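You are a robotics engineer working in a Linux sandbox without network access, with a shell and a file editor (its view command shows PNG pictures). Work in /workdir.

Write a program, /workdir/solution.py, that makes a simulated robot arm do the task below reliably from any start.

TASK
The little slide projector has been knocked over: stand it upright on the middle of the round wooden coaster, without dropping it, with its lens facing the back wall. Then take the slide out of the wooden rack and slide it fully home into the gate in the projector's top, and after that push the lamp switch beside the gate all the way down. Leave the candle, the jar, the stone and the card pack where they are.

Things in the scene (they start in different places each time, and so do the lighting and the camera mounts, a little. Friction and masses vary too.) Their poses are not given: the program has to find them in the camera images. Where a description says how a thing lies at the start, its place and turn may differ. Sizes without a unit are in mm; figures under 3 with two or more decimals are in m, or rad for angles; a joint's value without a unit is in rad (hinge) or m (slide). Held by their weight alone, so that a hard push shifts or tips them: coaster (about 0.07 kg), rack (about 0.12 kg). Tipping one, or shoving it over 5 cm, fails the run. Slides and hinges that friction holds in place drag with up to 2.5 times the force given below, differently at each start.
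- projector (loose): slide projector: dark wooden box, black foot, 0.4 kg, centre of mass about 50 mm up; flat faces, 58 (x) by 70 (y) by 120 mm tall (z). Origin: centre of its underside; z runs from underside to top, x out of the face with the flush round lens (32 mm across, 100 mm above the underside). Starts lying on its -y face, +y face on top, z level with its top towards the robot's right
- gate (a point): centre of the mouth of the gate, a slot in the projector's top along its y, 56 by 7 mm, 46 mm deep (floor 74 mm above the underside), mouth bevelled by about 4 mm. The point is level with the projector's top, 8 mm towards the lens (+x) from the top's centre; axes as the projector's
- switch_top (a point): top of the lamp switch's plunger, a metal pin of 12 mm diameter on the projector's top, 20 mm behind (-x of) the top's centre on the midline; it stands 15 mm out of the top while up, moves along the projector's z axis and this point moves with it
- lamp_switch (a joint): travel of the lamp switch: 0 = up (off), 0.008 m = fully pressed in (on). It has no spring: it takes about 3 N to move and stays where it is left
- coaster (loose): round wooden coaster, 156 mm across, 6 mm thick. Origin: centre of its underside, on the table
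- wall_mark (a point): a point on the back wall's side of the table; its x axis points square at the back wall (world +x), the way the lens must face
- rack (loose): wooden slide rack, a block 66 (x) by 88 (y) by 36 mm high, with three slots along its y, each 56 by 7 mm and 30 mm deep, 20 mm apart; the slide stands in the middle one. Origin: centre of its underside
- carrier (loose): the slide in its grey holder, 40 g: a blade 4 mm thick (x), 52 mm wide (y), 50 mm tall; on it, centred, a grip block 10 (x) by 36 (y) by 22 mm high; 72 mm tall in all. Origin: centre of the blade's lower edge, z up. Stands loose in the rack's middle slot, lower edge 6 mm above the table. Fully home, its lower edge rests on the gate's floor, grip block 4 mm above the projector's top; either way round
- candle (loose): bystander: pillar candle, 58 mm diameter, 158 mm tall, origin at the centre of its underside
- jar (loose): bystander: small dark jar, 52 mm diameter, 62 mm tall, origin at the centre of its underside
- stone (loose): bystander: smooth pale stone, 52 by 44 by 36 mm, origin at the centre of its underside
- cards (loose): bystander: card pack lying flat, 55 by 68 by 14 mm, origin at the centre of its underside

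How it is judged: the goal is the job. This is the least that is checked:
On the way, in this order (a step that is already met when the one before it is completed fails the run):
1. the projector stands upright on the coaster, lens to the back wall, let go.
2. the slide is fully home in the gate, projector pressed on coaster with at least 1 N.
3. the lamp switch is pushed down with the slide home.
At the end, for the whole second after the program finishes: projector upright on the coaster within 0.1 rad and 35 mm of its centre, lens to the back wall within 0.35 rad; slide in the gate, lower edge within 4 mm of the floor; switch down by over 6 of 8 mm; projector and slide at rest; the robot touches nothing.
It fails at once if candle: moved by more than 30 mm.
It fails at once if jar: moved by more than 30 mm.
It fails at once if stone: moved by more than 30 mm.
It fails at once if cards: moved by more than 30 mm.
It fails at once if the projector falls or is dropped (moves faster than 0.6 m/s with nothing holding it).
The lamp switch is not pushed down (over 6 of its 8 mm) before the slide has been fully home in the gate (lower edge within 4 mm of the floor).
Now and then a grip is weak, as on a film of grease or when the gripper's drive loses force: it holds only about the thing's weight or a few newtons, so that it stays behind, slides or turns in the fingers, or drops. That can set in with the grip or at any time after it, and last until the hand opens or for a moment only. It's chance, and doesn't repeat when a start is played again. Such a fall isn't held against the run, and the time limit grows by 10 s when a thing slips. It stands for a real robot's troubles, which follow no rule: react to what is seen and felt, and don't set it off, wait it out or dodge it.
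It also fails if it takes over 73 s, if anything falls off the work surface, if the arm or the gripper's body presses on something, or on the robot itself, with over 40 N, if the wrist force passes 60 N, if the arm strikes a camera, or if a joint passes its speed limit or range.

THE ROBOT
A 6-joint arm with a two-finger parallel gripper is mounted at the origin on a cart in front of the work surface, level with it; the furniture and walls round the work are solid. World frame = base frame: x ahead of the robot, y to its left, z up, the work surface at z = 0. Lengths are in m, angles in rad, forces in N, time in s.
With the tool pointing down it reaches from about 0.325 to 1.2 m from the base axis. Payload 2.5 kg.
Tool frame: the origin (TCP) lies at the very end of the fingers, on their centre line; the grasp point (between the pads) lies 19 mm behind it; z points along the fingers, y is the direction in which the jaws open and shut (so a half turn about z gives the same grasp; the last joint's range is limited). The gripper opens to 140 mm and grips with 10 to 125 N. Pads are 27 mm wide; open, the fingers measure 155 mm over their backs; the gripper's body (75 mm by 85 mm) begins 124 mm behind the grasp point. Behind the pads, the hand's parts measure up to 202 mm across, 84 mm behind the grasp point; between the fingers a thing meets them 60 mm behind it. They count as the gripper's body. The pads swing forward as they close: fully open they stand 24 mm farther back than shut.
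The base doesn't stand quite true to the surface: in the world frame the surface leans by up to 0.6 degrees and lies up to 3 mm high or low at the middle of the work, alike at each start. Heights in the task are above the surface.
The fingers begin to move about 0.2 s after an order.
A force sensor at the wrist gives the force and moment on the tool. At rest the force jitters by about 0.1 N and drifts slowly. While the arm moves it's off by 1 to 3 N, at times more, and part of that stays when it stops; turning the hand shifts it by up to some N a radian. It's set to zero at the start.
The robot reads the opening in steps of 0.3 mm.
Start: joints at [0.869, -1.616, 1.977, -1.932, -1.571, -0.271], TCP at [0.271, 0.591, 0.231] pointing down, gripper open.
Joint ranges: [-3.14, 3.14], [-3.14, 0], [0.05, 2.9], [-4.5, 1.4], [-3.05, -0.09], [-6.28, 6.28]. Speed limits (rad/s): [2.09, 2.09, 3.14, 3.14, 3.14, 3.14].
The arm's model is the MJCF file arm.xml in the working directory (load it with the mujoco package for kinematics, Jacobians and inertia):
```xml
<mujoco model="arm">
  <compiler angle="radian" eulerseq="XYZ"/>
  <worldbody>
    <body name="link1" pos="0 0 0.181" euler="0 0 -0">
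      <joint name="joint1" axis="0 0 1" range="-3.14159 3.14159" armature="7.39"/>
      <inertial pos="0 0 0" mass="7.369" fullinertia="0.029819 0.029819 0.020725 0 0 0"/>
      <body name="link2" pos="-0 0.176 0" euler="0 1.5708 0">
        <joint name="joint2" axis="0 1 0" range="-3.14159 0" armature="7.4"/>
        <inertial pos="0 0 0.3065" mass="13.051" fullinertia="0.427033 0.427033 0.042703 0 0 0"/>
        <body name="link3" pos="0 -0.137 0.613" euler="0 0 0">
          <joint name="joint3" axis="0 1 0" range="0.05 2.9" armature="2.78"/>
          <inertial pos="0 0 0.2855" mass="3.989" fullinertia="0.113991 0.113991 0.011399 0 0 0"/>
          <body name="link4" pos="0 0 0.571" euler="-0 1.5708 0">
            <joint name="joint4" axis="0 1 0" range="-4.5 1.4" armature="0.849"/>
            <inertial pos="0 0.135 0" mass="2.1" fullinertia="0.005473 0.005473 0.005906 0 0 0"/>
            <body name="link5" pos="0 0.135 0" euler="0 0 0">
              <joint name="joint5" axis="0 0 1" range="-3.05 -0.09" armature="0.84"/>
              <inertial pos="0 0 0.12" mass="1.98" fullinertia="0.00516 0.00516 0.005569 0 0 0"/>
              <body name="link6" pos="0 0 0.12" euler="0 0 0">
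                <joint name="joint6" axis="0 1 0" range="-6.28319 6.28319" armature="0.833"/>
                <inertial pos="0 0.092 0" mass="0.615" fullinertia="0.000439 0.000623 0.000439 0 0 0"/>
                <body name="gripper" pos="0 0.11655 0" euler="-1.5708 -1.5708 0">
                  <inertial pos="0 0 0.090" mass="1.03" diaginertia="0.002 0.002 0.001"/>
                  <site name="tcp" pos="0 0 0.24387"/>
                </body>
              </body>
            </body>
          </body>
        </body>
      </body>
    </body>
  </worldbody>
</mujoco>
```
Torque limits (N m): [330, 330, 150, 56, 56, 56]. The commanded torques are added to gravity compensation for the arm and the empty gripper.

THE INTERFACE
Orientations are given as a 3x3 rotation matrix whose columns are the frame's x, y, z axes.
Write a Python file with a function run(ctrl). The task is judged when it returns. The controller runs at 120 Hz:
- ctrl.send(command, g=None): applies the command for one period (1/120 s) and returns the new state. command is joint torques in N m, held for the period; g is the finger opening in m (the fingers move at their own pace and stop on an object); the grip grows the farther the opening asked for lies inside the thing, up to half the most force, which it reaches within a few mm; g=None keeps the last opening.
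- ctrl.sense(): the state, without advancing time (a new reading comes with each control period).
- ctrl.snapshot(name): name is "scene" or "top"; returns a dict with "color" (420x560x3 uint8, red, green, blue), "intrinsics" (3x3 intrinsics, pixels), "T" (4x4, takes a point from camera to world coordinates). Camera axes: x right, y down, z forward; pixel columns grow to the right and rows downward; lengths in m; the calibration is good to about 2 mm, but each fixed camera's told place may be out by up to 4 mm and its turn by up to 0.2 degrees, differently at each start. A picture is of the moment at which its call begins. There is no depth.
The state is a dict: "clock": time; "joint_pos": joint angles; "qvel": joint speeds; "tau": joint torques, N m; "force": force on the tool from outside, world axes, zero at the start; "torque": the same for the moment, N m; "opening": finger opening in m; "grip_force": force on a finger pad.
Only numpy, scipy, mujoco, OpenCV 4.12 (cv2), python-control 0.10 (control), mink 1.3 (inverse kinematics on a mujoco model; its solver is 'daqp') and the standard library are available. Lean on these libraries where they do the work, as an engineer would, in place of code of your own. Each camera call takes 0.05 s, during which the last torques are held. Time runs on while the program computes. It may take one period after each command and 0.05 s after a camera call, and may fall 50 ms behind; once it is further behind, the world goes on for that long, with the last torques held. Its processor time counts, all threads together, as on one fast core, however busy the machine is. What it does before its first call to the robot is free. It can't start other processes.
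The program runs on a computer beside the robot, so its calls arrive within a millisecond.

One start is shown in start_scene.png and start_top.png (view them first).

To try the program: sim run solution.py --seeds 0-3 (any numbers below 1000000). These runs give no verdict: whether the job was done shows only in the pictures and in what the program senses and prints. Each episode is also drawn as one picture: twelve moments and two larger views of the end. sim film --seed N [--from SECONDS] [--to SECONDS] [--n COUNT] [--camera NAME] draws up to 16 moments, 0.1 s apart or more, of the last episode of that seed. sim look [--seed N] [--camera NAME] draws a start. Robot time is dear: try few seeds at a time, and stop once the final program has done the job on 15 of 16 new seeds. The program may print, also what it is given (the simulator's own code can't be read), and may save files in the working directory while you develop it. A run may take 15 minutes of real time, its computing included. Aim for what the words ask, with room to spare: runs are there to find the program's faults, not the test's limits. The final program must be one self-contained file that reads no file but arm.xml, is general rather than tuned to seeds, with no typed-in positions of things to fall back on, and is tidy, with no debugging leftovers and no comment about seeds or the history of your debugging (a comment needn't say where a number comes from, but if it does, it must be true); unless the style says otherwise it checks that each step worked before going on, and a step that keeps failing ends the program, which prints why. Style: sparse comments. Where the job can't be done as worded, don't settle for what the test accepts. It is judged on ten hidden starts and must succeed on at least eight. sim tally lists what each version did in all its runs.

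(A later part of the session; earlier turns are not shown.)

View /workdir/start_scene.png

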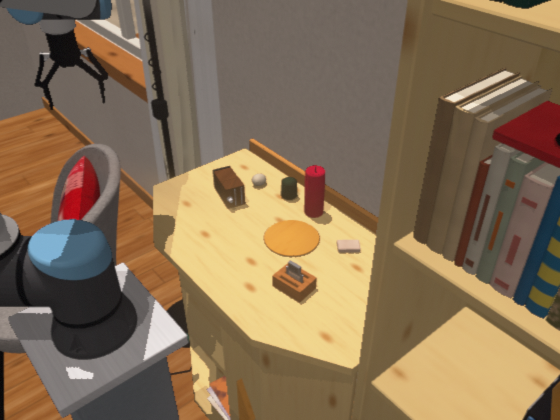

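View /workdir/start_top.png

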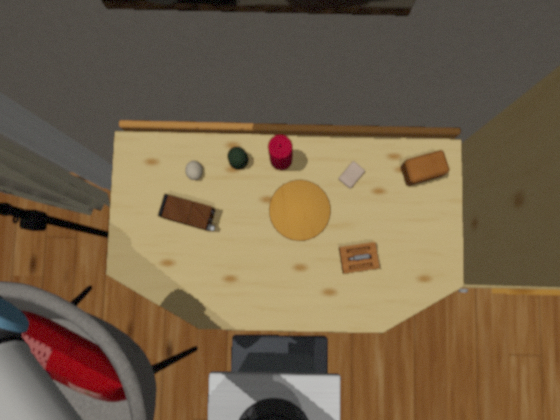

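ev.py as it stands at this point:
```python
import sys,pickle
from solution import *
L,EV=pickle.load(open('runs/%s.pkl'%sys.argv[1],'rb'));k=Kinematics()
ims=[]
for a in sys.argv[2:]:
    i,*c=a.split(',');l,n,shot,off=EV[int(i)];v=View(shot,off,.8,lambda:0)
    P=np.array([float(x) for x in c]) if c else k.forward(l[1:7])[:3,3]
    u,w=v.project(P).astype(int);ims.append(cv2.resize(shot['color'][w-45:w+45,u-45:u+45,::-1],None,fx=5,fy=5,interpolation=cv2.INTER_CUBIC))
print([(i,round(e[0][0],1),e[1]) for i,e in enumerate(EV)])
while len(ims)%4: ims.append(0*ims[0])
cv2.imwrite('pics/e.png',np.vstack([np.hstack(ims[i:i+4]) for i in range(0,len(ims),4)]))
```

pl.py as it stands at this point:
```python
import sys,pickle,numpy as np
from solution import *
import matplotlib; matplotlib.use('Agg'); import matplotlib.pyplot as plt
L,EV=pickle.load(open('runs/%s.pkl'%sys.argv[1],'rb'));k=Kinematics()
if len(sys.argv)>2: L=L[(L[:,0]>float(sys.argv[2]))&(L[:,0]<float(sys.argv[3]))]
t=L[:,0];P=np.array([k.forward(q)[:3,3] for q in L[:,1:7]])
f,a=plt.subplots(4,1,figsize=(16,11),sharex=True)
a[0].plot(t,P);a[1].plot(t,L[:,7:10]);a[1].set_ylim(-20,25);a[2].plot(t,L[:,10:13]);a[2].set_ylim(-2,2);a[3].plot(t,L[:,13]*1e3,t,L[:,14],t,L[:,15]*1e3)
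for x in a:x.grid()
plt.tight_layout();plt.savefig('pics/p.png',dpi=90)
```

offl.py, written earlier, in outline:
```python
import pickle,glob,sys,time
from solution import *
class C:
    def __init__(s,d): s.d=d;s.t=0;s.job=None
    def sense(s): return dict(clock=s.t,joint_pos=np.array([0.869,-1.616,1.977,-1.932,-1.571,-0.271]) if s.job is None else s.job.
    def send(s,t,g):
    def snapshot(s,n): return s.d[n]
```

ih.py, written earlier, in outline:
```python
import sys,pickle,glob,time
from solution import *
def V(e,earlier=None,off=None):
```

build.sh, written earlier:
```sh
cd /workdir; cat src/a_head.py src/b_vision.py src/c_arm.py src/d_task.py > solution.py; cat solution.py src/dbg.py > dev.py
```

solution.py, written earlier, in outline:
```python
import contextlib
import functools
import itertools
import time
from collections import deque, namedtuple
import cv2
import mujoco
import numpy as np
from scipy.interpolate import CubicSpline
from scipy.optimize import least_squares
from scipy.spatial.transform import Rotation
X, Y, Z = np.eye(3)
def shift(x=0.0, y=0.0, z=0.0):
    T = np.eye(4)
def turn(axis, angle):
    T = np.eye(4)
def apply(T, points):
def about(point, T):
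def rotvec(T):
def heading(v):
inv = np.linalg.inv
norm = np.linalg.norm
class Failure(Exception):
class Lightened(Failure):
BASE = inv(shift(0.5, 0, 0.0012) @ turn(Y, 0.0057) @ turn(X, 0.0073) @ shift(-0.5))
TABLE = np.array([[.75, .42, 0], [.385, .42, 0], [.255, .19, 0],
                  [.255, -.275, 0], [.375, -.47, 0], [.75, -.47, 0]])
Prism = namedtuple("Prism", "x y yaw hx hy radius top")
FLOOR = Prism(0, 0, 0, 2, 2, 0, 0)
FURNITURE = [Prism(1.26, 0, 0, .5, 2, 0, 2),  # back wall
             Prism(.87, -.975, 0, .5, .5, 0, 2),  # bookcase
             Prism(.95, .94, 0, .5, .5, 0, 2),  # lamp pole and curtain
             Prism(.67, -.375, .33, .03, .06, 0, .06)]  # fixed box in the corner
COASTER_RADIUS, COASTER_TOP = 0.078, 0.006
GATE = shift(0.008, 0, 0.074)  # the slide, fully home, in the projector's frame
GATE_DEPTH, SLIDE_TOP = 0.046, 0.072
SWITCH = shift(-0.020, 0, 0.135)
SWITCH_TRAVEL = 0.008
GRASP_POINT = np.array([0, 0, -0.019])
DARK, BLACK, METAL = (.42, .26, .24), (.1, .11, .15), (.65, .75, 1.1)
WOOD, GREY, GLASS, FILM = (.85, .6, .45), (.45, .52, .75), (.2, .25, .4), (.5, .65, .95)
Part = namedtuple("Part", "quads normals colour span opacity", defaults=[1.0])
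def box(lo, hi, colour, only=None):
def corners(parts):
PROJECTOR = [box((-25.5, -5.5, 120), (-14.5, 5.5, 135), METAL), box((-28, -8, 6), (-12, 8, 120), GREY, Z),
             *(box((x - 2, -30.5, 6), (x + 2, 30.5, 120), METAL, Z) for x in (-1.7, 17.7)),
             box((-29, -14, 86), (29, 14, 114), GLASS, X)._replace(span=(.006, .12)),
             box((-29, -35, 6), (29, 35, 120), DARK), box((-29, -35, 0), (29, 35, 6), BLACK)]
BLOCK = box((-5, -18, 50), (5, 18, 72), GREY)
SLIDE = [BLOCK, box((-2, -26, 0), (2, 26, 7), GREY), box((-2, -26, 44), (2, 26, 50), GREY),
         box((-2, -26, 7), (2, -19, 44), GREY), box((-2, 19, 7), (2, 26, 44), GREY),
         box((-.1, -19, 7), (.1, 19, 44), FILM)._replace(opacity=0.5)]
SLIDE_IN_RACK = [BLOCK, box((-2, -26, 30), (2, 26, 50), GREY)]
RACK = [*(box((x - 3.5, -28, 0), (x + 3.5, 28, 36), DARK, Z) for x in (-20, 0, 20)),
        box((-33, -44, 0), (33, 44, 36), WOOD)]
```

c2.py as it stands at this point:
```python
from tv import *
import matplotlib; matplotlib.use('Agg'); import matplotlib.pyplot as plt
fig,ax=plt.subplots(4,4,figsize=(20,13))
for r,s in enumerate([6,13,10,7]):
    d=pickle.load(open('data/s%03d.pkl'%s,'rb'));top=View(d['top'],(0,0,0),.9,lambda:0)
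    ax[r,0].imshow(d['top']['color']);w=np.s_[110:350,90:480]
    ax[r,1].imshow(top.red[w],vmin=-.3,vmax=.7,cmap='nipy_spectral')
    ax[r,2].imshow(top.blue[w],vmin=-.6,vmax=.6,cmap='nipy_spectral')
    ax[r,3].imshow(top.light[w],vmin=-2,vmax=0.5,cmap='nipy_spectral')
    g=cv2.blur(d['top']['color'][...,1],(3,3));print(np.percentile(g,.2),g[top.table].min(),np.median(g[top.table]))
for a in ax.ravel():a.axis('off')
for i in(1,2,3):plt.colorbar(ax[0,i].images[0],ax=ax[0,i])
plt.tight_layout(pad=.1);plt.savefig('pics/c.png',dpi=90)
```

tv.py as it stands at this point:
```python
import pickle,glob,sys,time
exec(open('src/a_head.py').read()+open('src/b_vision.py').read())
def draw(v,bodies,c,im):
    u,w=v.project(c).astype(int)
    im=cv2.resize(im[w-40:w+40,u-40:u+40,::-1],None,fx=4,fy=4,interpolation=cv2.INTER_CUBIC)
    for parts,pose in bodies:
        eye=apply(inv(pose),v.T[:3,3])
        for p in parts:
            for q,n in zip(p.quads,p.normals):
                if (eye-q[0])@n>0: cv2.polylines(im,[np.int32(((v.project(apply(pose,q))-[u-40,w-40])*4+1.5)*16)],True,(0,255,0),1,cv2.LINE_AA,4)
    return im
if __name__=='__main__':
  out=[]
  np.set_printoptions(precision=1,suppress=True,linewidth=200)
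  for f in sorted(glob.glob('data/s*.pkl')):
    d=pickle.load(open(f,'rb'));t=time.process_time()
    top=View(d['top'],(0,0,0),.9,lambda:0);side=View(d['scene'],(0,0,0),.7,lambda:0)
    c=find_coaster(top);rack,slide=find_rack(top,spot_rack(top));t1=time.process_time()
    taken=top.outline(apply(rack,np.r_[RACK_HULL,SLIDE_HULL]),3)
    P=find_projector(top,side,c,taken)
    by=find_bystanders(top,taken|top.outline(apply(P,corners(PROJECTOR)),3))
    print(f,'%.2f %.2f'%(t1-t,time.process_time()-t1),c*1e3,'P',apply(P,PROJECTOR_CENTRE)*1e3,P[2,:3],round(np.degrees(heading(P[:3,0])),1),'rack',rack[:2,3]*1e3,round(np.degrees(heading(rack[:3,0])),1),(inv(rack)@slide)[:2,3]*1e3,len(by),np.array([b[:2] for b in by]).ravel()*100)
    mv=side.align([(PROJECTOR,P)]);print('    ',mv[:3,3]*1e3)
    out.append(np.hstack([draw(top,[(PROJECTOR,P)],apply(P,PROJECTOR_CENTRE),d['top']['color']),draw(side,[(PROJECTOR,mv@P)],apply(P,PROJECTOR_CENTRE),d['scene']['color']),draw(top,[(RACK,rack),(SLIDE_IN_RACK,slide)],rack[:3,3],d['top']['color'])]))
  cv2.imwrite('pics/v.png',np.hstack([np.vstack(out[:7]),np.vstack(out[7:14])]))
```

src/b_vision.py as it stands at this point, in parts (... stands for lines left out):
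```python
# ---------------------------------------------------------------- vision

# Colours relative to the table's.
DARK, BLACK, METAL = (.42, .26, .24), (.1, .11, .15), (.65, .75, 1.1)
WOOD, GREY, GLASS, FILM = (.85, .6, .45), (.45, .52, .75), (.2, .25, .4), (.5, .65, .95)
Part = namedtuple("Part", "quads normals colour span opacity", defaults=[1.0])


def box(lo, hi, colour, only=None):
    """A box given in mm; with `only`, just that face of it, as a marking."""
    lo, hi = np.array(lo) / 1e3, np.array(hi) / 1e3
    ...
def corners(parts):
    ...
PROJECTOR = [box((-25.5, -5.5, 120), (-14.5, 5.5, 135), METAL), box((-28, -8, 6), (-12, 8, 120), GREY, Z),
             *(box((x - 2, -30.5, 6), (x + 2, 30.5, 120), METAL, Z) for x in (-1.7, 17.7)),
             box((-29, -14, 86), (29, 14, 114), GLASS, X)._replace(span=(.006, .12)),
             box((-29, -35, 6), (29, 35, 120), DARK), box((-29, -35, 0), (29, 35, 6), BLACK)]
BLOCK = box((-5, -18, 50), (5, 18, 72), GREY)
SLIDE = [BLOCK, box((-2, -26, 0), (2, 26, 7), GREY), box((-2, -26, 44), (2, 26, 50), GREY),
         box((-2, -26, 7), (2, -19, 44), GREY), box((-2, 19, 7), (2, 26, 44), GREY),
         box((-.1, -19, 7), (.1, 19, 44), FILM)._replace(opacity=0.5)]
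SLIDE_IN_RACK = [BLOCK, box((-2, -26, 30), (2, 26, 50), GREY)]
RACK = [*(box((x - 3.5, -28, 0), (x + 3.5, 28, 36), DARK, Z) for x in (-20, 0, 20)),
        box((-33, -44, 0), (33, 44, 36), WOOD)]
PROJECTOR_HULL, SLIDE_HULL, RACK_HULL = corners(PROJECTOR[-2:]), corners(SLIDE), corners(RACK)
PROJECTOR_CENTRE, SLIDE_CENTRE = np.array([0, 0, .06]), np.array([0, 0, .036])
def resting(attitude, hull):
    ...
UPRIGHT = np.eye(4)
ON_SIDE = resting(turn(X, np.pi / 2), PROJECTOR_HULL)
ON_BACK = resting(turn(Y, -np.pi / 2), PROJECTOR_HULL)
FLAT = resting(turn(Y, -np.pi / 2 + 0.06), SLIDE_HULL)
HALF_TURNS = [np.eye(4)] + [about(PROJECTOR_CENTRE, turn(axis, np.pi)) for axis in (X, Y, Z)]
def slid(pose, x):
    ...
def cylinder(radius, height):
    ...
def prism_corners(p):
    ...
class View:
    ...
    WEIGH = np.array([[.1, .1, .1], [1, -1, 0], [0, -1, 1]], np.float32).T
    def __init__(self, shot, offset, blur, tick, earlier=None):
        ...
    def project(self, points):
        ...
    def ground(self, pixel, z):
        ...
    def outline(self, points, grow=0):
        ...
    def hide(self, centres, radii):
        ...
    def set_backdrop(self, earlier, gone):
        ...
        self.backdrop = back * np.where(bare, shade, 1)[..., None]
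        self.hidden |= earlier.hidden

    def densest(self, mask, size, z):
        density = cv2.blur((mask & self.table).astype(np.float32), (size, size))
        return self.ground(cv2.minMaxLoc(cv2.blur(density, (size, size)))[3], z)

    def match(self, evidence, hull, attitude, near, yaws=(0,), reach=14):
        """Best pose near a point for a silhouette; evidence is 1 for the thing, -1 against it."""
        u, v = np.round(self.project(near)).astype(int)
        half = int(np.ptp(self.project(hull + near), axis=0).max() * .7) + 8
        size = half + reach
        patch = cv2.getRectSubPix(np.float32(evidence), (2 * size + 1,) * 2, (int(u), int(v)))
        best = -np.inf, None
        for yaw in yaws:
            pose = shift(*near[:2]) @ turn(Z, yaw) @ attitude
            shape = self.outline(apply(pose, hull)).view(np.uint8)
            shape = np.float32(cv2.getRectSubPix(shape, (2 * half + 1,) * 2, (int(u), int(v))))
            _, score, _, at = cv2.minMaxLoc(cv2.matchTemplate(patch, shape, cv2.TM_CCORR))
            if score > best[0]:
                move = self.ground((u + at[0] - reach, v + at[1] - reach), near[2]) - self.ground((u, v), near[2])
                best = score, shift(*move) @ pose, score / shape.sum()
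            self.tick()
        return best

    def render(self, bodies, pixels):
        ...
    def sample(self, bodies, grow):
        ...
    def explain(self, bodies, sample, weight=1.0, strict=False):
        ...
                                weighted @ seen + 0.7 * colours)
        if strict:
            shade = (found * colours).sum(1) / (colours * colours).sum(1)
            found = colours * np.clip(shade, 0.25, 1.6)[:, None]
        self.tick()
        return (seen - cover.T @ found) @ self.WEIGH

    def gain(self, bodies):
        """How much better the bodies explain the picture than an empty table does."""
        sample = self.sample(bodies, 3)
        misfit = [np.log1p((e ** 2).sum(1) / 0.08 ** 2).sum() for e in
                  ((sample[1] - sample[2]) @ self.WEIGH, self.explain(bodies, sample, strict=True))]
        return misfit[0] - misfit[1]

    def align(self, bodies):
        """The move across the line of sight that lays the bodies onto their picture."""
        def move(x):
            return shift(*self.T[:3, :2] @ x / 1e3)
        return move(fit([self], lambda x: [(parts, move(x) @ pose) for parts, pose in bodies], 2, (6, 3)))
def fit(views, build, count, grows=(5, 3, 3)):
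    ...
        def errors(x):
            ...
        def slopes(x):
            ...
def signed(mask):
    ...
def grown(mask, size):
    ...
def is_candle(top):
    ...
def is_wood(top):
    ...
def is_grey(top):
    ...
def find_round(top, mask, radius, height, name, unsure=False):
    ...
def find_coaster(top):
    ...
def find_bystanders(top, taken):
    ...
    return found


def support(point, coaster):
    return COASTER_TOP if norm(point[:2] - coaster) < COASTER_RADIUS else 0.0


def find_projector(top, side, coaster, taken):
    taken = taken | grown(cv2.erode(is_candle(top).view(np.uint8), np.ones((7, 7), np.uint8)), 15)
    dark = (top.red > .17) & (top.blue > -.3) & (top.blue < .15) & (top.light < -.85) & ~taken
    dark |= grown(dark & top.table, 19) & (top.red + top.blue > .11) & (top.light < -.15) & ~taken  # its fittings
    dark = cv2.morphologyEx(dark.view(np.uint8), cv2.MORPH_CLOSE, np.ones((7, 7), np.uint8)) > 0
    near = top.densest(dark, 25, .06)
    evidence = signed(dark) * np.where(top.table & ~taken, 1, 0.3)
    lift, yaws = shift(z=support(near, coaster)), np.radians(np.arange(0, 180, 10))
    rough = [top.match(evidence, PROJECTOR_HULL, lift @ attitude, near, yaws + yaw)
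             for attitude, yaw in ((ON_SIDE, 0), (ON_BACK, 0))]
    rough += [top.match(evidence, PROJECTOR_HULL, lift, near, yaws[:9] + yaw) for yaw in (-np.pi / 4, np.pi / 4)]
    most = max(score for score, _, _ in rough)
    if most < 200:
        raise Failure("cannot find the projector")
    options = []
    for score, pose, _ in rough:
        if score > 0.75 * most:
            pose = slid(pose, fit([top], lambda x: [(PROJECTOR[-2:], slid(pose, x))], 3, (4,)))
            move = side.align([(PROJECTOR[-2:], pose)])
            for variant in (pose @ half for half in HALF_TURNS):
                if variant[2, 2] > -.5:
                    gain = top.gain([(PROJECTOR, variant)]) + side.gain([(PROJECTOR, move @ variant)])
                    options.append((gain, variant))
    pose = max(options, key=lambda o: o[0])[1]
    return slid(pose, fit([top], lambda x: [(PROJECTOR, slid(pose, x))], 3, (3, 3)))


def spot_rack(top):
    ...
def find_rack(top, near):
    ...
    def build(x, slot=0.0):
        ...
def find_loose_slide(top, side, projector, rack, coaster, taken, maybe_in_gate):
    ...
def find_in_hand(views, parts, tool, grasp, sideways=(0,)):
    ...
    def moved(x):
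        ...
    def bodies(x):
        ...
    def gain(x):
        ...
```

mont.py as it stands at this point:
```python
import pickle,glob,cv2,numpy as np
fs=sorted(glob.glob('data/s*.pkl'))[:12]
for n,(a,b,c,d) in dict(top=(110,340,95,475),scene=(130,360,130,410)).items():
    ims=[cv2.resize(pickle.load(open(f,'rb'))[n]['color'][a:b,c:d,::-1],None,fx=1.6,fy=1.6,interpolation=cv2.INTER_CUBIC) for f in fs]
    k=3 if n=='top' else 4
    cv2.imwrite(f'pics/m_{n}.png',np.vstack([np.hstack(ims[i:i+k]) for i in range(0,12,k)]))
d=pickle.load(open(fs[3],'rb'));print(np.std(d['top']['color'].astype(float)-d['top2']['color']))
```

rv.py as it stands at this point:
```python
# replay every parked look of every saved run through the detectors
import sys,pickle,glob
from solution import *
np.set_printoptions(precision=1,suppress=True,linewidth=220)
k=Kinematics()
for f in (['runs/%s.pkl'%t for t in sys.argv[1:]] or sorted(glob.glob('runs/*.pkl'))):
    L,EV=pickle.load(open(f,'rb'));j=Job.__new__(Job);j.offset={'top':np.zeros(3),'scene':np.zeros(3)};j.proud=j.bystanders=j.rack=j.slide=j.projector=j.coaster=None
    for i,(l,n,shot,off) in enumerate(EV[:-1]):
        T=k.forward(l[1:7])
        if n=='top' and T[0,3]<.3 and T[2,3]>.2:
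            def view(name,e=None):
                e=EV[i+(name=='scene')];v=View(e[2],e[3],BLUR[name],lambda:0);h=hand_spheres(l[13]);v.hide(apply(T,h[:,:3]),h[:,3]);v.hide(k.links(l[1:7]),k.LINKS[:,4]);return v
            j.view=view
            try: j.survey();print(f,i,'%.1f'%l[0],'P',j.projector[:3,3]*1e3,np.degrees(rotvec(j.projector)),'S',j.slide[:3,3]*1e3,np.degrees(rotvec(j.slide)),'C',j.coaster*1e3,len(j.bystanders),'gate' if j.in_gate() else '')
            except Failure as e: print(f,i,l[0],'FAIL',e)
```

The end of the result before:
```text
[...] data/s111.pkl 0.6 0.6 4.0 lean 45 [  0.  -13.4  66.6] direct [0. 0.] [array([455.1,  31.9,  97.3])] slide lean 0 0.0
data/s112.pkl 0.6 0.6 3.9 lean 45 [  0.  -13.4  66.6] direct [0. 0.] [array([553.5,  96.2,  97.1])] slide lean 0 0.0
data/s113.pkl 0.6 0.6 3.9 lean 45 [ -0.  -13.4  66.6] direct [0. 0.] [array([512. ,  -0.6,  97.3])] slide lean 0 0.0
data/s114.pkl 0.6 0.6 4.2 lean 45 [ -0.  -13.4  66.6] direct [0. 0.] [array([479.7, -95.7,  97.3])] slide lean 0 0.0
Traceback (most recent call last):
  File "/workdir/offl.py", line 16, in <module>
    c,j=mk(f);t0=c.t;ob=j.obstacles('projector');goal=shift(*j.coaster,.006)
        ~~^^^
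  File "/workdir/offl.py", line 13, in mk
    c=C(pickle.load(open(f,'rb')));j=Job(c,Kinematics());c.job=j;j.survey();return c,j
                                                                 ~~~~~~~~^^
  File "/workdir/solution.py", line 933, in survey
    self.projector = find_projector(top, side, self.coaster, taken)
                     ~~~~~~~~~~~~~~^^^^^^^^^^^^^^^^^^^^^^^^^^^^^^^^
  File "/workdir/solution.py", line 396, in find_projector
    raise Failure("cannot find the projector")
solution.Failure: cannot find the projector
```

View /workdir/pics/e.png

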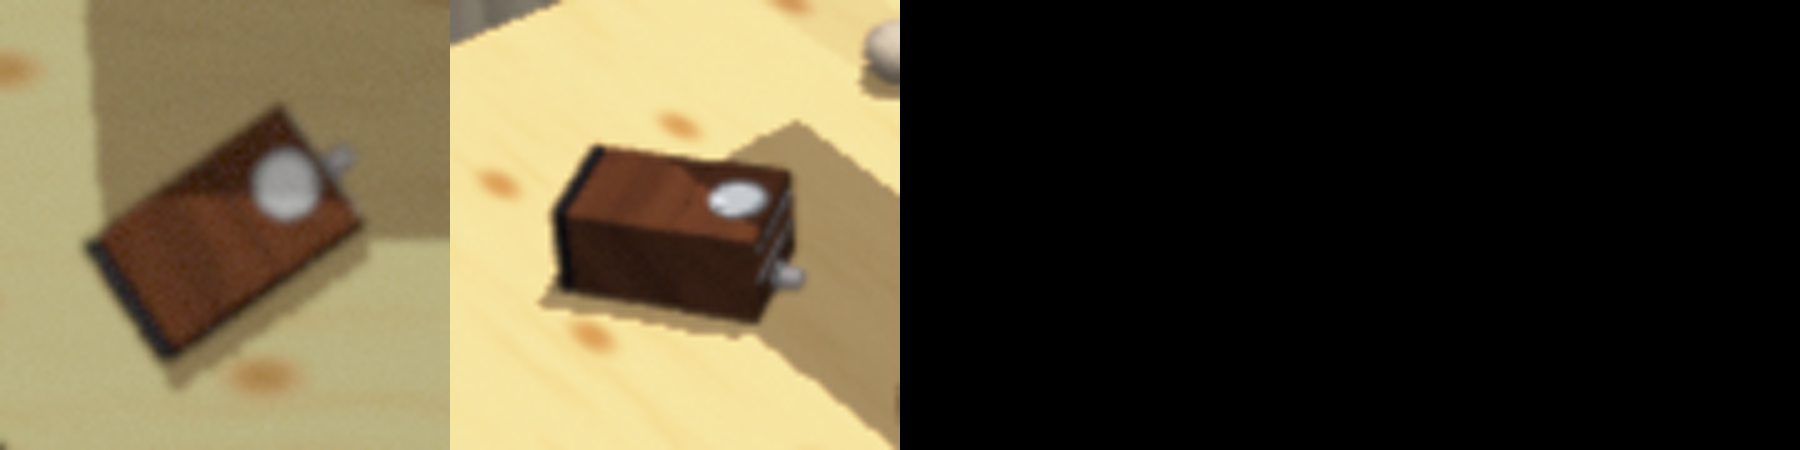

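```bash
cd /workdir; python ev.py 8550 6,.52,-.08,.13 7,.52,-.08,.13 8 9 10 12,.52,-.08,.13; cp pics/e.png pics/e0.png; python pl.py 8550 24 36; sed -i 's/\[6,13,10,7\]/[115,116,117,118]/; s/top=View(d\[.top.\],(0,0,0),.9,lambda:0)/top=View(d["top"],(0,0,0),.9,lambda:0);print(top.haze)/; s/from tv import/import pickle\nfrom solution import/' c2.py; python c2.py
```

View /workdir/pics/e0.png

View /workdir/pics/c.png

```text
[(0, np.float64(0.1), 'top'), (1, np.float64(0.3), 'scene'), (2, np.float64(7.1), 'top'), (3, np.float64(7.3), 'scene'), (4, np.float64(11.4), 'top'), (5, np.float64(11.6), 'scene'), (6, np.float64(23.5), 'top'), (7, np.float64(23.7), 'scene'), (8, np.float64(27.0), 'scene'), (9, np.float64(28.5), 'scene'), (10, np.float64(29.4), 'scene'), (11, np.float64(36.5), 'top'), (12, np.float64(36.7), 'scene'), (13, np.float64(40.0), 'scene'), (14, np.float64(41.5), 'scene'), (15, np.float64(48.7), 'top'), (16, np.float64(48.9), 'scene'), (17, np.float64(52.2), 'scene'), (18, np.float64(53.8), 'scene'), (19, np.float64(54.8), 'scene'), (20, np.float64(62.0), 'top'), (21, np.float64(62.2), 'scene'), (22, np.float64(65.6), 'scene'), (23, np.float64(67.1), 'scene'), (24, np.float64(74.1), 'top'), (25, np.float64(74.3), 'scene'), (26, np.float64(77.6), 'scene'), (27, np.float64(79.1), 'scene')]
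0.02370760291814804
4.0 2 170.0
0.2499999850988388
6.0 47 173.0
0.05567088425159455
7.0 6 157.0
0.022039999812841417
3.0 2 149.0
```

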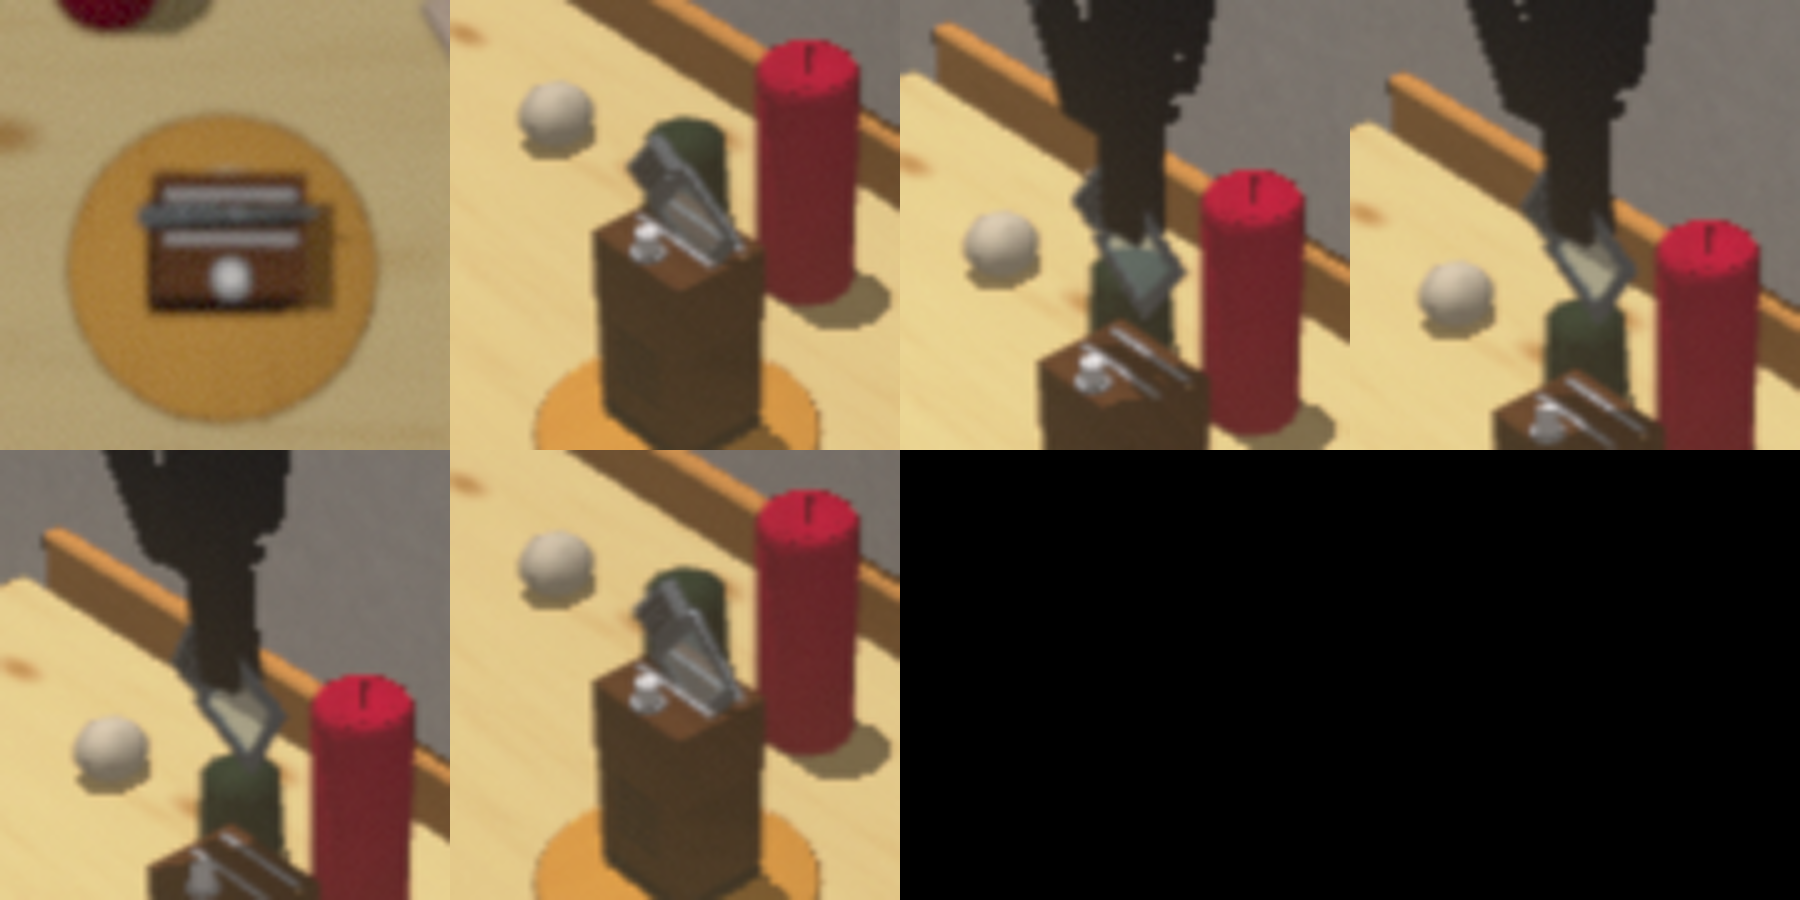

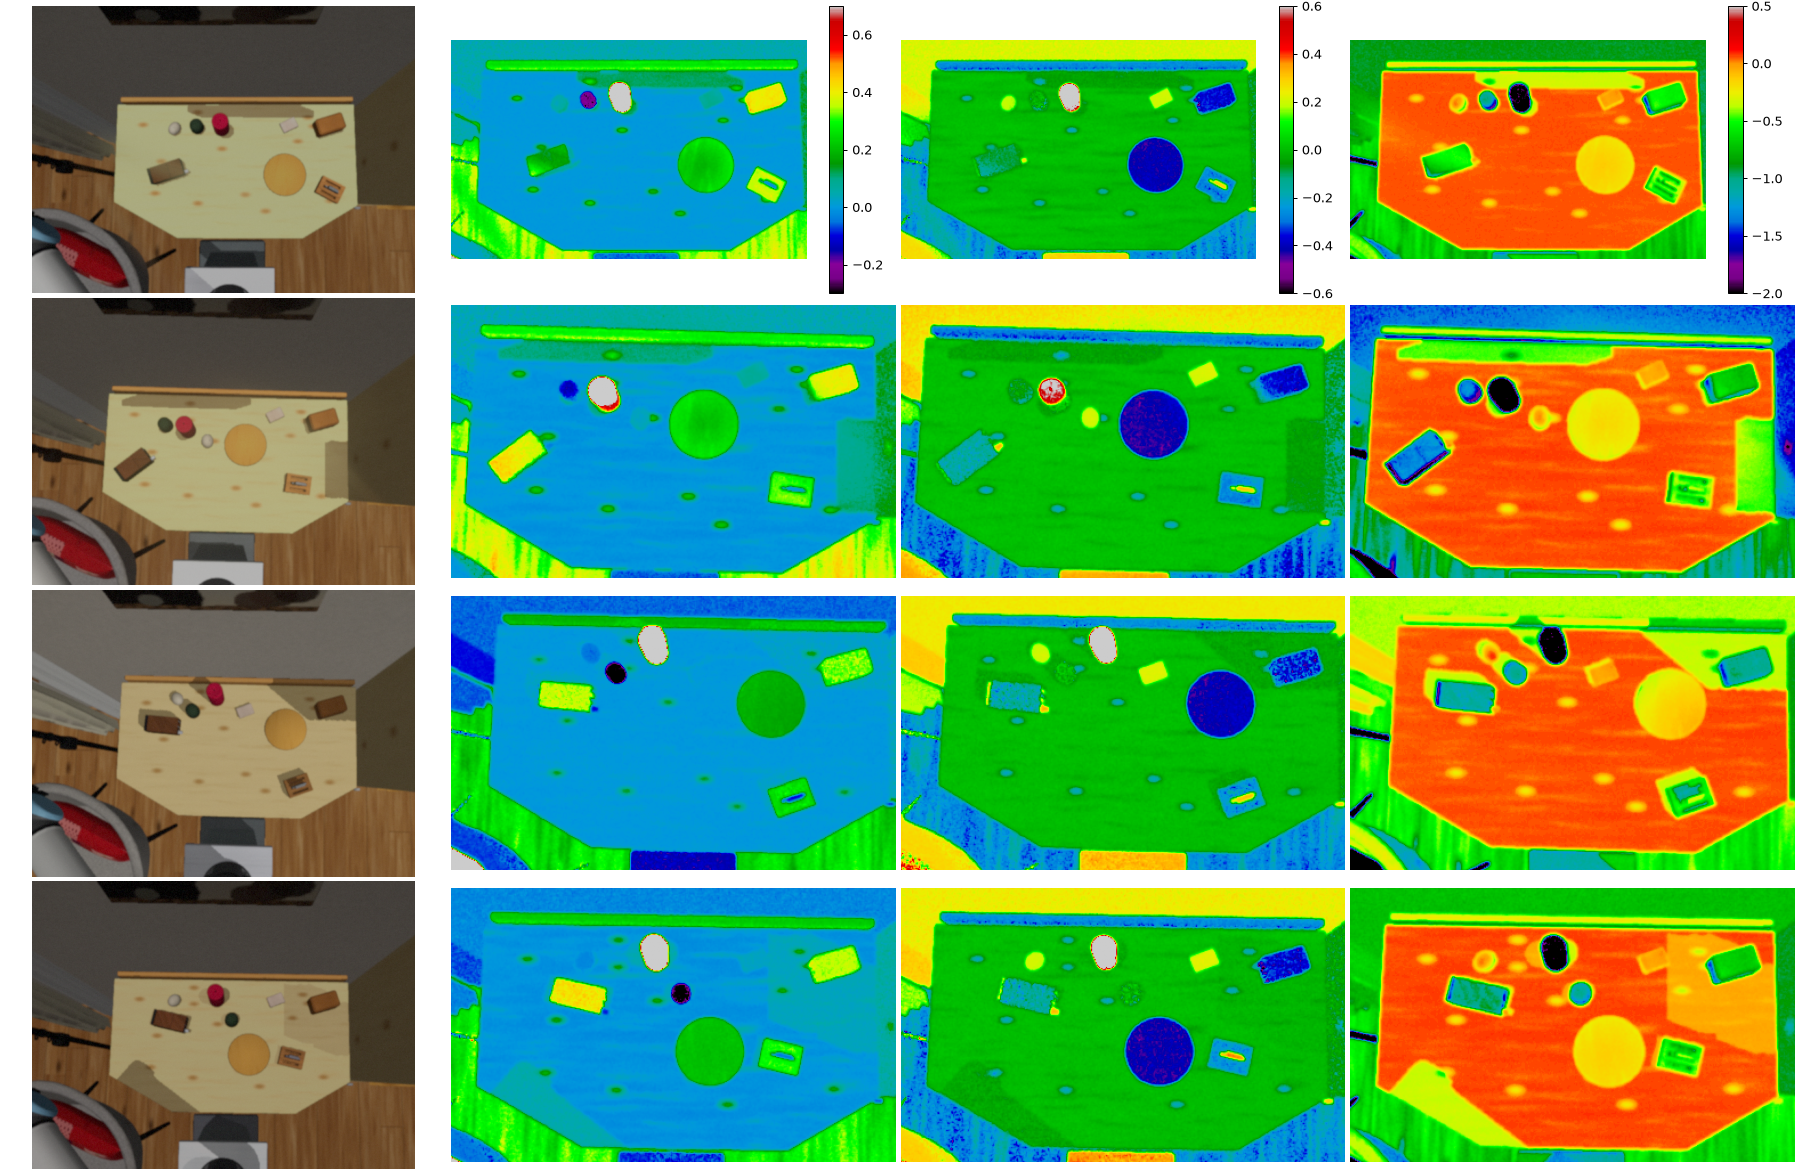

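```bash
cd /workdir; python - <<'E'
s=open('src/b_vision.py').read()
s=s.replace("WOOD, GREY, GLASS, FILM = (.85, .6, .45), (.45, .52, .75), (.2, .25, .4), (.5, .65, .95)","WOOD, GREY, FILM = (.85, .6, .45), (.45, .52, .75), (.5, .65, .95)").replace("GLASS, X","METAL, X")
a=s.index("def find_projector");b=s.index("    evidence = signed(dark)")
s=s[:a]+'''def is_dark_wood(view, red=.17, light=-.85):
    return (view.red > red) & (view.blue > -.3) & (view.blue < .15) & (view.light < light) & ~is_candle(view)


def find_projector(top, side, coaster, taken):
    taken = taken | grown(cv2.erode(is_candle(top).view(np.uint8), np.ones((7, 7), np.uint8)), 15)
    grid = np.array(list(itertools.product(np.arange(.27, .75, .005), np.arange(-.46, .42, .005), [.05])))

    def density(view, mask):
        view.tick()
        spread = cv2.GaussianBlur(np.float32(mask), (0, 0), 6)
        return cv2.remap(spread, np.float32(view.project(grid))[None], None, cv2.INTER_LINEAR)[0]

    # Glare can pale its upper face, but not its sides as well.
    free = top.table & ~taken
    near = grid[np.argmax(density(top, is_dark_wood(top) & free) + density(side, is_dark_wood(side))
                          * density(top, (top.red + top.blue > .03) & (top.light < -.2) & free))]
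    u, v = np.round(top.project(near)).astype(int)
    red, light = (np.median(image[v - 8:v + 9, u - 8:u + 9]) for image in (top.red, top.light))
    dark = is_dark_wood(top, np.clip(.55 * red, .06, .17), np.clip(.6 * light, -.85, -.2)) & ~taken
    dark |= grown(dark & top.table, 19) & (top.red + top.blue > .11) & (top.light < -.15) & ~taken  # its fittings
    dark = cv2.morphologyEx(dark.view(np.uint8), cv2.MORPH_CLOSE, np.ones((7, 7), np.uint8)) > 0
'''+s[b:]
s=s.replace("""    rough = [top.match(evidence, PROJECTOR_HULL, lift @ attitude, near, yaws + yaw)
             for attitude, yaw in ((ON_SIDE, 0), (ON_BACK, 0))]""","""    rough = [top.match(evidence, PROJECTOR_HULL, lift @ attitude, near, yaws) for attitude in (ON_SIDE, ON_BACK)]""")
s=s.replace("yaws=(0,), reach=14","yaws=(0,), reach=18")
s=s.replace('''    def gain(self, bodies):
        """How much better the bodies explain the picture than an empty table does."""
        sample = self.sample(bodies, 3)
        misfit = [np.log1p((e ** 2).sum(1) / 0.08 ** 2).sum() for e in
                  ((sample[1] - sample[2]) @ self.WEIGH, self.explain(bodies, sample, strict=True))]
        return misfit[0] - misfit[1]
''','''    def misfits(self, bodies, grow=3):
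        """How badly the picture round the bodies is explained without them and with them."""
        sample = self.sample(bodies, grow)
        return [np.log1p((e ** 2).sum(1) / 0.08 ** 2).sum() for e in
                ((sample[1] - sample[2]) @ self.WEIGH, self.explain(bodies, sample, strict=True))]

    def gain(self, bodies):
        return np.subtract(*self.misfits(bodies))
''')
open('src/b_vision.py','w').write(s)
E
sh build.sh; cat > mg.py <<'E'
import solution as S
from offl import *
rec=[]
_m=S.View.match
def m(self,*a,**k):
    r=_m(self,*a,**k);rec.append(r[2]);return r
S.View.match=m
_g=S.View.gain;gs=[]
def g(self,b):
    r=_g(self,b);gs.append((b[0][0] is S.PROJECTOR,r));return r
S.View.gain=g
for f in sorted(glob.glob('data/s*.pkl')):
    rec.clear();gs.clear()
    try: c,j=mk(f)
    except Failure as e: print(f,'FAIL',e,np.array(rec)*100);continue
    G=np.sort(np.array([r for p,r in gs if p]).reshape(-1,2).sum(1))[::-1]
    print(f,(np.array(rec)*100).round().astype(int),'G',G[:2].round(),'P',j.projector[2,:3],round(np.degrees(heading(j.projector[:3,0]))),'S',(inv(j.rack)@j.slide)[:3,3]*1e3,len(j.bystanders),'off %.1f'%(norm(j.offset['scene'])*1e3),'haze %.2f'%j.surveyed['top'].haze)
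E
OMP_NUM_THREADS=1 python mg.py
cat > q.py <<'E'
from ih import *
for f in sorted(glob.glob('runs/*.pkl')):
    L,EV=pickle.load(open(f,'rb'))
    for i,e in enumerate(EV):
        T=k.forward(e[0][1:7])
        if e[1]=='scene' and T[0,3]<.3: b=i
        if e[1]=='scene' and EV[i-1][1]=='scene' and e[0][13]<.012:
            back=V(EV[b]);v=V(e,back);v.set_backdrop(back,SLIDE_HULL+(.45,-.35,0));g=slide_grasps(False)[0].pose
            r=find_in_hand([v],SLIDE,T,g,(-12,0,12));E=g@inv(r);m=v.misfits([(SLIDE,T@inv(r))]);m2=v.misfits([(SLIDE,T@inv(r))],8)
            print(f,i,E[1:3,3]*1e3,np.degrees(rotvec(E)[0]).round(1),np.array(m),'%.2f %.2f'%(m[1]/m[0],m2[1]/m2[0]))
E
python q.py
```

```text
data/s000.pkl [79 57 64 41 70 50 58 35] G [4532. 4336.] P [-0.  1. -0.] -24 S [0.2 0.7 6. ] 4 off 3.0 haze 0.04
data/s001.pkl [78 69 64 46 59 56 51 51] G [5206. 4814.] P [0. 1. 0.] 34 S [ 0.1 -2.2  6. ] 4 off 5.8 haze 0.03
data/s002.pkl [80 67 68 44 75 59 52 33] G [4359. 4107.] P [-0.  1. -0.] -27 S [0.7 1.7 6. ] 4 off 6.0 haze 0.04
data/s003.pkl [78 53 64 44 66 55 51 26] G [5170. 4711.] P [0. 1. 0.] 3 S [0.6 0.1 6. ] 4 off 1.8 haze 0.03
data/s004.pkl [79 69 70 47 75 62 55 33] G [4696. 4472.] P [-0.  1. -0.] -25 S [-0.5  0.2  6. ] 4 off 1.3 haze 0.03
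data/s005.pkl [78 80 65 42 73 51 52 26] G [4425. 4153.] P [-0.  1. -0.] -9 S [-0.5 -0.3  6. ] 4 off 0.5 haze 0.03
data/s006.pkl [76 75 72 47 76 61 36 30] G [4244. 3879.] P [-0.  1. -0.] -21 S [0.1 0.  6. ] 4 off 3.2 haze 0.25
data/s007.pkl [79 64 68 45 74 62 55 32] G [4761. 4458.] P [-0.  1. -0.] -24 S [ 0.2 -0.9  6. ] 4 off 2.6 haze 0.02
data/s008.pkl [78 74 70 52 63 61 53 25] G [5615. 5203.] P [0. 1. 0.] 29 S [ 1.1 -0.9  6. ] 4 off 3.7 haze 0.03
data/s009.pkl [78 68 62 45 61 57 58 32] G [4640. 4184.] P [0. 1. 0.] 7 S [ 1.  -0.3  6. ] 4 off 6.5 haze 0.02
data/s010.pkl [78 64 56 40 68 51 51 32] G [4461. 4053.] P [-0.  1. -0.] -19 S [-0.4 -1.   6. ] 4 off 4.4 haze 0.18
data/s011.pkl [79 26 66 43 74 50 55 29] G [4244. 3897.] P [-0.  1. -0.] -13 S [-0.   1.3  6. ] 4 off 1.3 haze 0.03
data/s012.pkl [78 62 61 38 69 50 50 25] G [3337. 3088.] P [-0.  1. -0.] -25 S [ 0.1 -1.   6. ] 4 off 4.6 haze 0.04
data/s013.pkl [80 63 61 40 71 58 47 34] G [4379. 3960.] P [-0.  1. -0.] -21 S [0.3 0.  6. ] 4 off 1.5 haze 0.22
data/s100.pkl [79 69 67 46 75 71 23 37] G [3667. 3483.] P [-0.  1. -0.] -34 S [-0.  -0.2  6. ] 4 off 4.3 haze 0.27
data/s101.pkl [79 65 63 42 64 55 50 28] G [5529. 5072.] P [0. 1. 0.] 6 S [ 0.2 -1.   6. ] 4 off 3.1 haze 0.03
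data/s102.pkl [81 62 68 44 73 61 53 45] G [4645. 4469.] P [-0.  1. -0.] -26 S [0.1 0.1 6. ] 4 off 4.5 haze 0.20
data/s103.pkl [77 66 66 46 64 56 51 31] G [5751. 5352.] P [0. 1. 0.] 7 S [ 0.1 -0.   6. ] 4 off 9.5 haze 0.03
data/s104.pkl [78 69 68 45 77 47 58 27] G [5227. 4789.] P [0. 1. 0.] -2 S [ 1.5 -1.9  6. ] 4 off 5.3 haze 0.04
data/s105.pkl [79 66 67 46 69 56 56 32] G [5500. 5142.] P [0. 1. 0.] 6 S [ 0.1 -0.2  6. ] 4 off 4.1 haze 0.03
data/s106.pkl [79 60 64 49 65 58 63 27] G [4453. 4042.] P [0. 1. 0.] -1 S [1.7 1.1 6. ] 4 off 6.3 haze 0.03
data/s107.pkl [76 71 61 47 64 58 58 25] G [5466. 5002.] P [0. 1. 0.] 23 S [ 0.3 -0.4  6. ] 4 off 1.6 haze 0.02
data/s108.pkl [78 56 60 44 60 52 57 37] G [5098. 4763.] P [-0.  1. -0.] -5 S [0.6 0.7 6. ] 4 off 3.3 haze 0.04
data/s109.pkl [78 57 64 41 70 50 53 28] G [4768. 4441.] P [-0.  1. -0.] -5 S [ 0.2 -1.   6. ] 4 off 5.9 haze 0.02
data/s110.pkl [81 62 60 42 63 55 58 30] G [4742. 4226.] P [0. 1. 0.] -7 S [0.5 1.6 6. ] 4 off 6.5 haze 0.04
data/s111.pkl [81 62 65 41 71 55 59 38] G [4193. 3779.] P [0. 1. 0.] 14 S [ 0.8 -0.1  6. ] 4 off 2.8 haze 0.03
data/s112.pkl [79 64 66 43 76 58 56 31] G [3933. 3711.] P [-0.  1. -0.] -28 S [0.2 1.2 6. ] 4 off 5.3 haze 0.04
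data/s113.pkl [79 63 62 41 66 55 44 33] G [5451. 4984.] P [0. 1. 0.] 15 S [0.1 0.2 6. ] 4 off 7.0 haze 0.19
data/s114.pkl [81 71 77 53 75 67 54 23] G [6111. 5661.] P [0. 1. 0.] 4 S [ 0.2 -0.1  6. ] 4 off 7.8 haze 0.02
data/s115.pkl [76 69 60 44 70 61 56 28] G [3578. 3247.] P [0. 1. 0.] 19 S [-0.2  0.4  6. ] 4 off 2.5 haze 0.02
data/s116.pkl [77 71 52 38 53 49 39 37] G [5607. 5117.] P [0. 1. 0.] 39 S [ 0.7 -0.3  6. ] 4 off 1.6 haze 0.25
data/s117.pkl [80 61 67 48 71 58 62 33] G [4643. 4184.] P [-0.  1. -0.] -4 S [-0.6 -1.3  6. ] 4 off 1.6 haze 0.06
data/s118.pkl [79 65 67 49 69 57 52 29] G [5149. 4792.] P [-0.  1. -0.] -12 S [ 0.6 -0.8  6. ] 4 off 8.4 haze 0.02
data/s119.pkl [78 59 60 40 70 53 55 39] G [4462. 4326.] P [-0.  1. -0.] -14 S [0.4 0.  6. ] 4 off 3.6 haze 0.03
data/s120.pkl [77 68 71 46 73 58 53 26] G [5794. 5335.] P [0. 1. 0.] 0 S [ 0.5 -0.5  6. ] 4 off 1.9 haze 0.03
data/s121.pkl [78 59 61 45 60 56 53 40] G [5391. 4975.] P [0. 1. 0.] 3 S [0.  0.6 6. ] 4 off 3.9 haze 0.23
data/s122.pkl [78 51 56 37 75 62 30 38] G [4786. 4504.] P [-0.  1. -0.] -29 S [-0.2  0.2  6. ] 4 off 3.1 haze 0.24
data/s123.pkl [82 66 62 41 69 62 58 22] G [4066. 3704.] P [-0.  1. -0.] -20 S [0.7 1.6 6. ] 4 off 2.8 haze 0.04
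data/s124.pkl [78 61 59 46 57 53 57 53] G [5483. 5077.] P [0. 1. 0.] 27 S [ 0.2 -0.1  6. ] 4 off 8.7 haze 0.04
data/s125.pkl [81 66 56 35 68 50 28 38] G [3599. 3499.] P [-0.  1. -0.] -17 S [ 0.2 -0.4  6. ] 4 off 1.9 haze 0.22
data/s126.pkl [79 60 66 49 59 54 54 33] G [5943. 5511.] P [0. 1. 0.] 42 S [0.2 0.4 6. ] 4 off 6.3 haze 0.03
data/s127.pkl [82 59 55 36 58 56 48 34] G [5537. 4997.] P [0. 1. 0.] 18 S [-0.3 -0.8  6. ] 4 off 4.5 haze 0.16
data/s128.pkl [78 63 66 47 67 61 56 36] G [4885. 4520.] P [-0.  1. -0.] -18 S [-0.2  0.7  6. ] 4 off 0.8 haze 0.06
data/s129.pkl [80 67 67 48 59 57 58 51] G [4407. 4120.] P [0. 1. 0.] 36 S [ 0.3 -0.6  6. ] 4 off 0.2 haze 0.03
data/s130.pkl [79 71 64 44 65 56 53 31] G [5376. 4958.] P [-0.  1. -0.] -7 S [ 0.1 -0.7  6. ] 4 off 4.8 haze 0.02
data/s131.pkl [80 68 59 38 64 60 51 31] G [3645. 3341.] P [-0.  1. -0.] -27 S [ 0.3 -0.7  6. ] 4 off 2.0 haze 0.02
data/s132.pkl [80 57 62 41 68 59 55 31] G [4870. 4335.] P [0. 1. 0.] 10 S [ 0.3 -0.4  6. ] 4 off 4.2 haze 0.05
data/s133.pkl [82 65 47 32 58 51 48 48] G [4103. 3949.] P [0. 1. 0.] 4 S [ 0.  -0.2  6. ] 4 off 5.2 haze 0.21
data/s134.pkl [82 77 72 53 67 62 27 47] G [5098. 4540.] P [0. 1. 0.] 6 S [ 0.2 -0.2  6. ] 4 off 3.2 haze 0.19
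data/s135.pkl [81 71 61 40 61 57 51 40] G [5856. 5450.] P [0. 1. 0.] 24 S [0.2 1.  6. ] 4 off 2.4 haze 0.20
runs/0782.pkl 6 [ 0.2 -1.1] -0.3 [733.2 105.6] 0.14 0.17
runs/2169.pkl 8 [-30.5  26.6] -55.4 [437.5  89.3] 0.20 0.23
runs/2547.pkl 16 [-0.7  0.1] -0.5 [606.6 196.2] 0.32 0.42
runs/2823.pkl 16 [-0.7 -0.5] 0.3 [461.8  44.7] 0.10 0.12
runs/5457.pkl 6 [-1.8  0.7] -0.7 [243.7  63.3] 0.26 0.27
runs/6511.pkl 6 [34.8 65.5] 32.2 [ 1.3 42.8] 33.49 10.96
runs/8345.pkl 16 [-0.5 -0.1] -0.3 [641.6  90.6] 0.14 0.16
runs/8550.pkl 8 [ -2.4 -28.5] -5.7 [667.6 452.3] 0.68 0.70
runs/8550.pkl 9 [25.5 26.4] 52.7 [367.5  73.5] 0.20 0.37
runs/8550.pkl 10 [25.9 26.3] 52.2 [378.2  78.1] 0.21 0.34
runs/8550.pkl 13 [ -0.7 -27.9] -3.8 [620. 445.] 0.72 0.74
runs/8550.pkl 14 [24.3 24.6] 49.6 [381.  100.7] 0.26 0.44
runs/8550.pkl 17 [ -2.4 -28.6] -6.0 [627.9 428. ] 0.68 0.70
runs/8550.pkl 18 [24.8 25.4] 50.2 [372.   84.8] 0.23 0.40
runs/8550.pkl 19 [25.3 25.4] 50.1 [368.5  90.1] 0.24 0.40
runs/8550.pkl 22 [ -2.2 -29.2] -5.3 [633.1 422.2] 0.67 0.69
runs/8550.pkl 23 [25.  25.3] 50.2 [372.4  91. ] 0.24 0.41
runs/8550.pkl 26 [ -3.1 -29.4] -6.7 [603.9 398.7] 0.66 0.68
runs/8550.pkl 27 [24.6 24.8] 49.2 [343.   92.1] 0.27 0.44
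runs/8989.pkl 8 [18.1 12.2] 17.7 [611.4 201.5] 0.33 0.40
runs/8989.pkl 9 [17.2 14.2] 17.2 [614.5 192.6] 0.31 0.38
```

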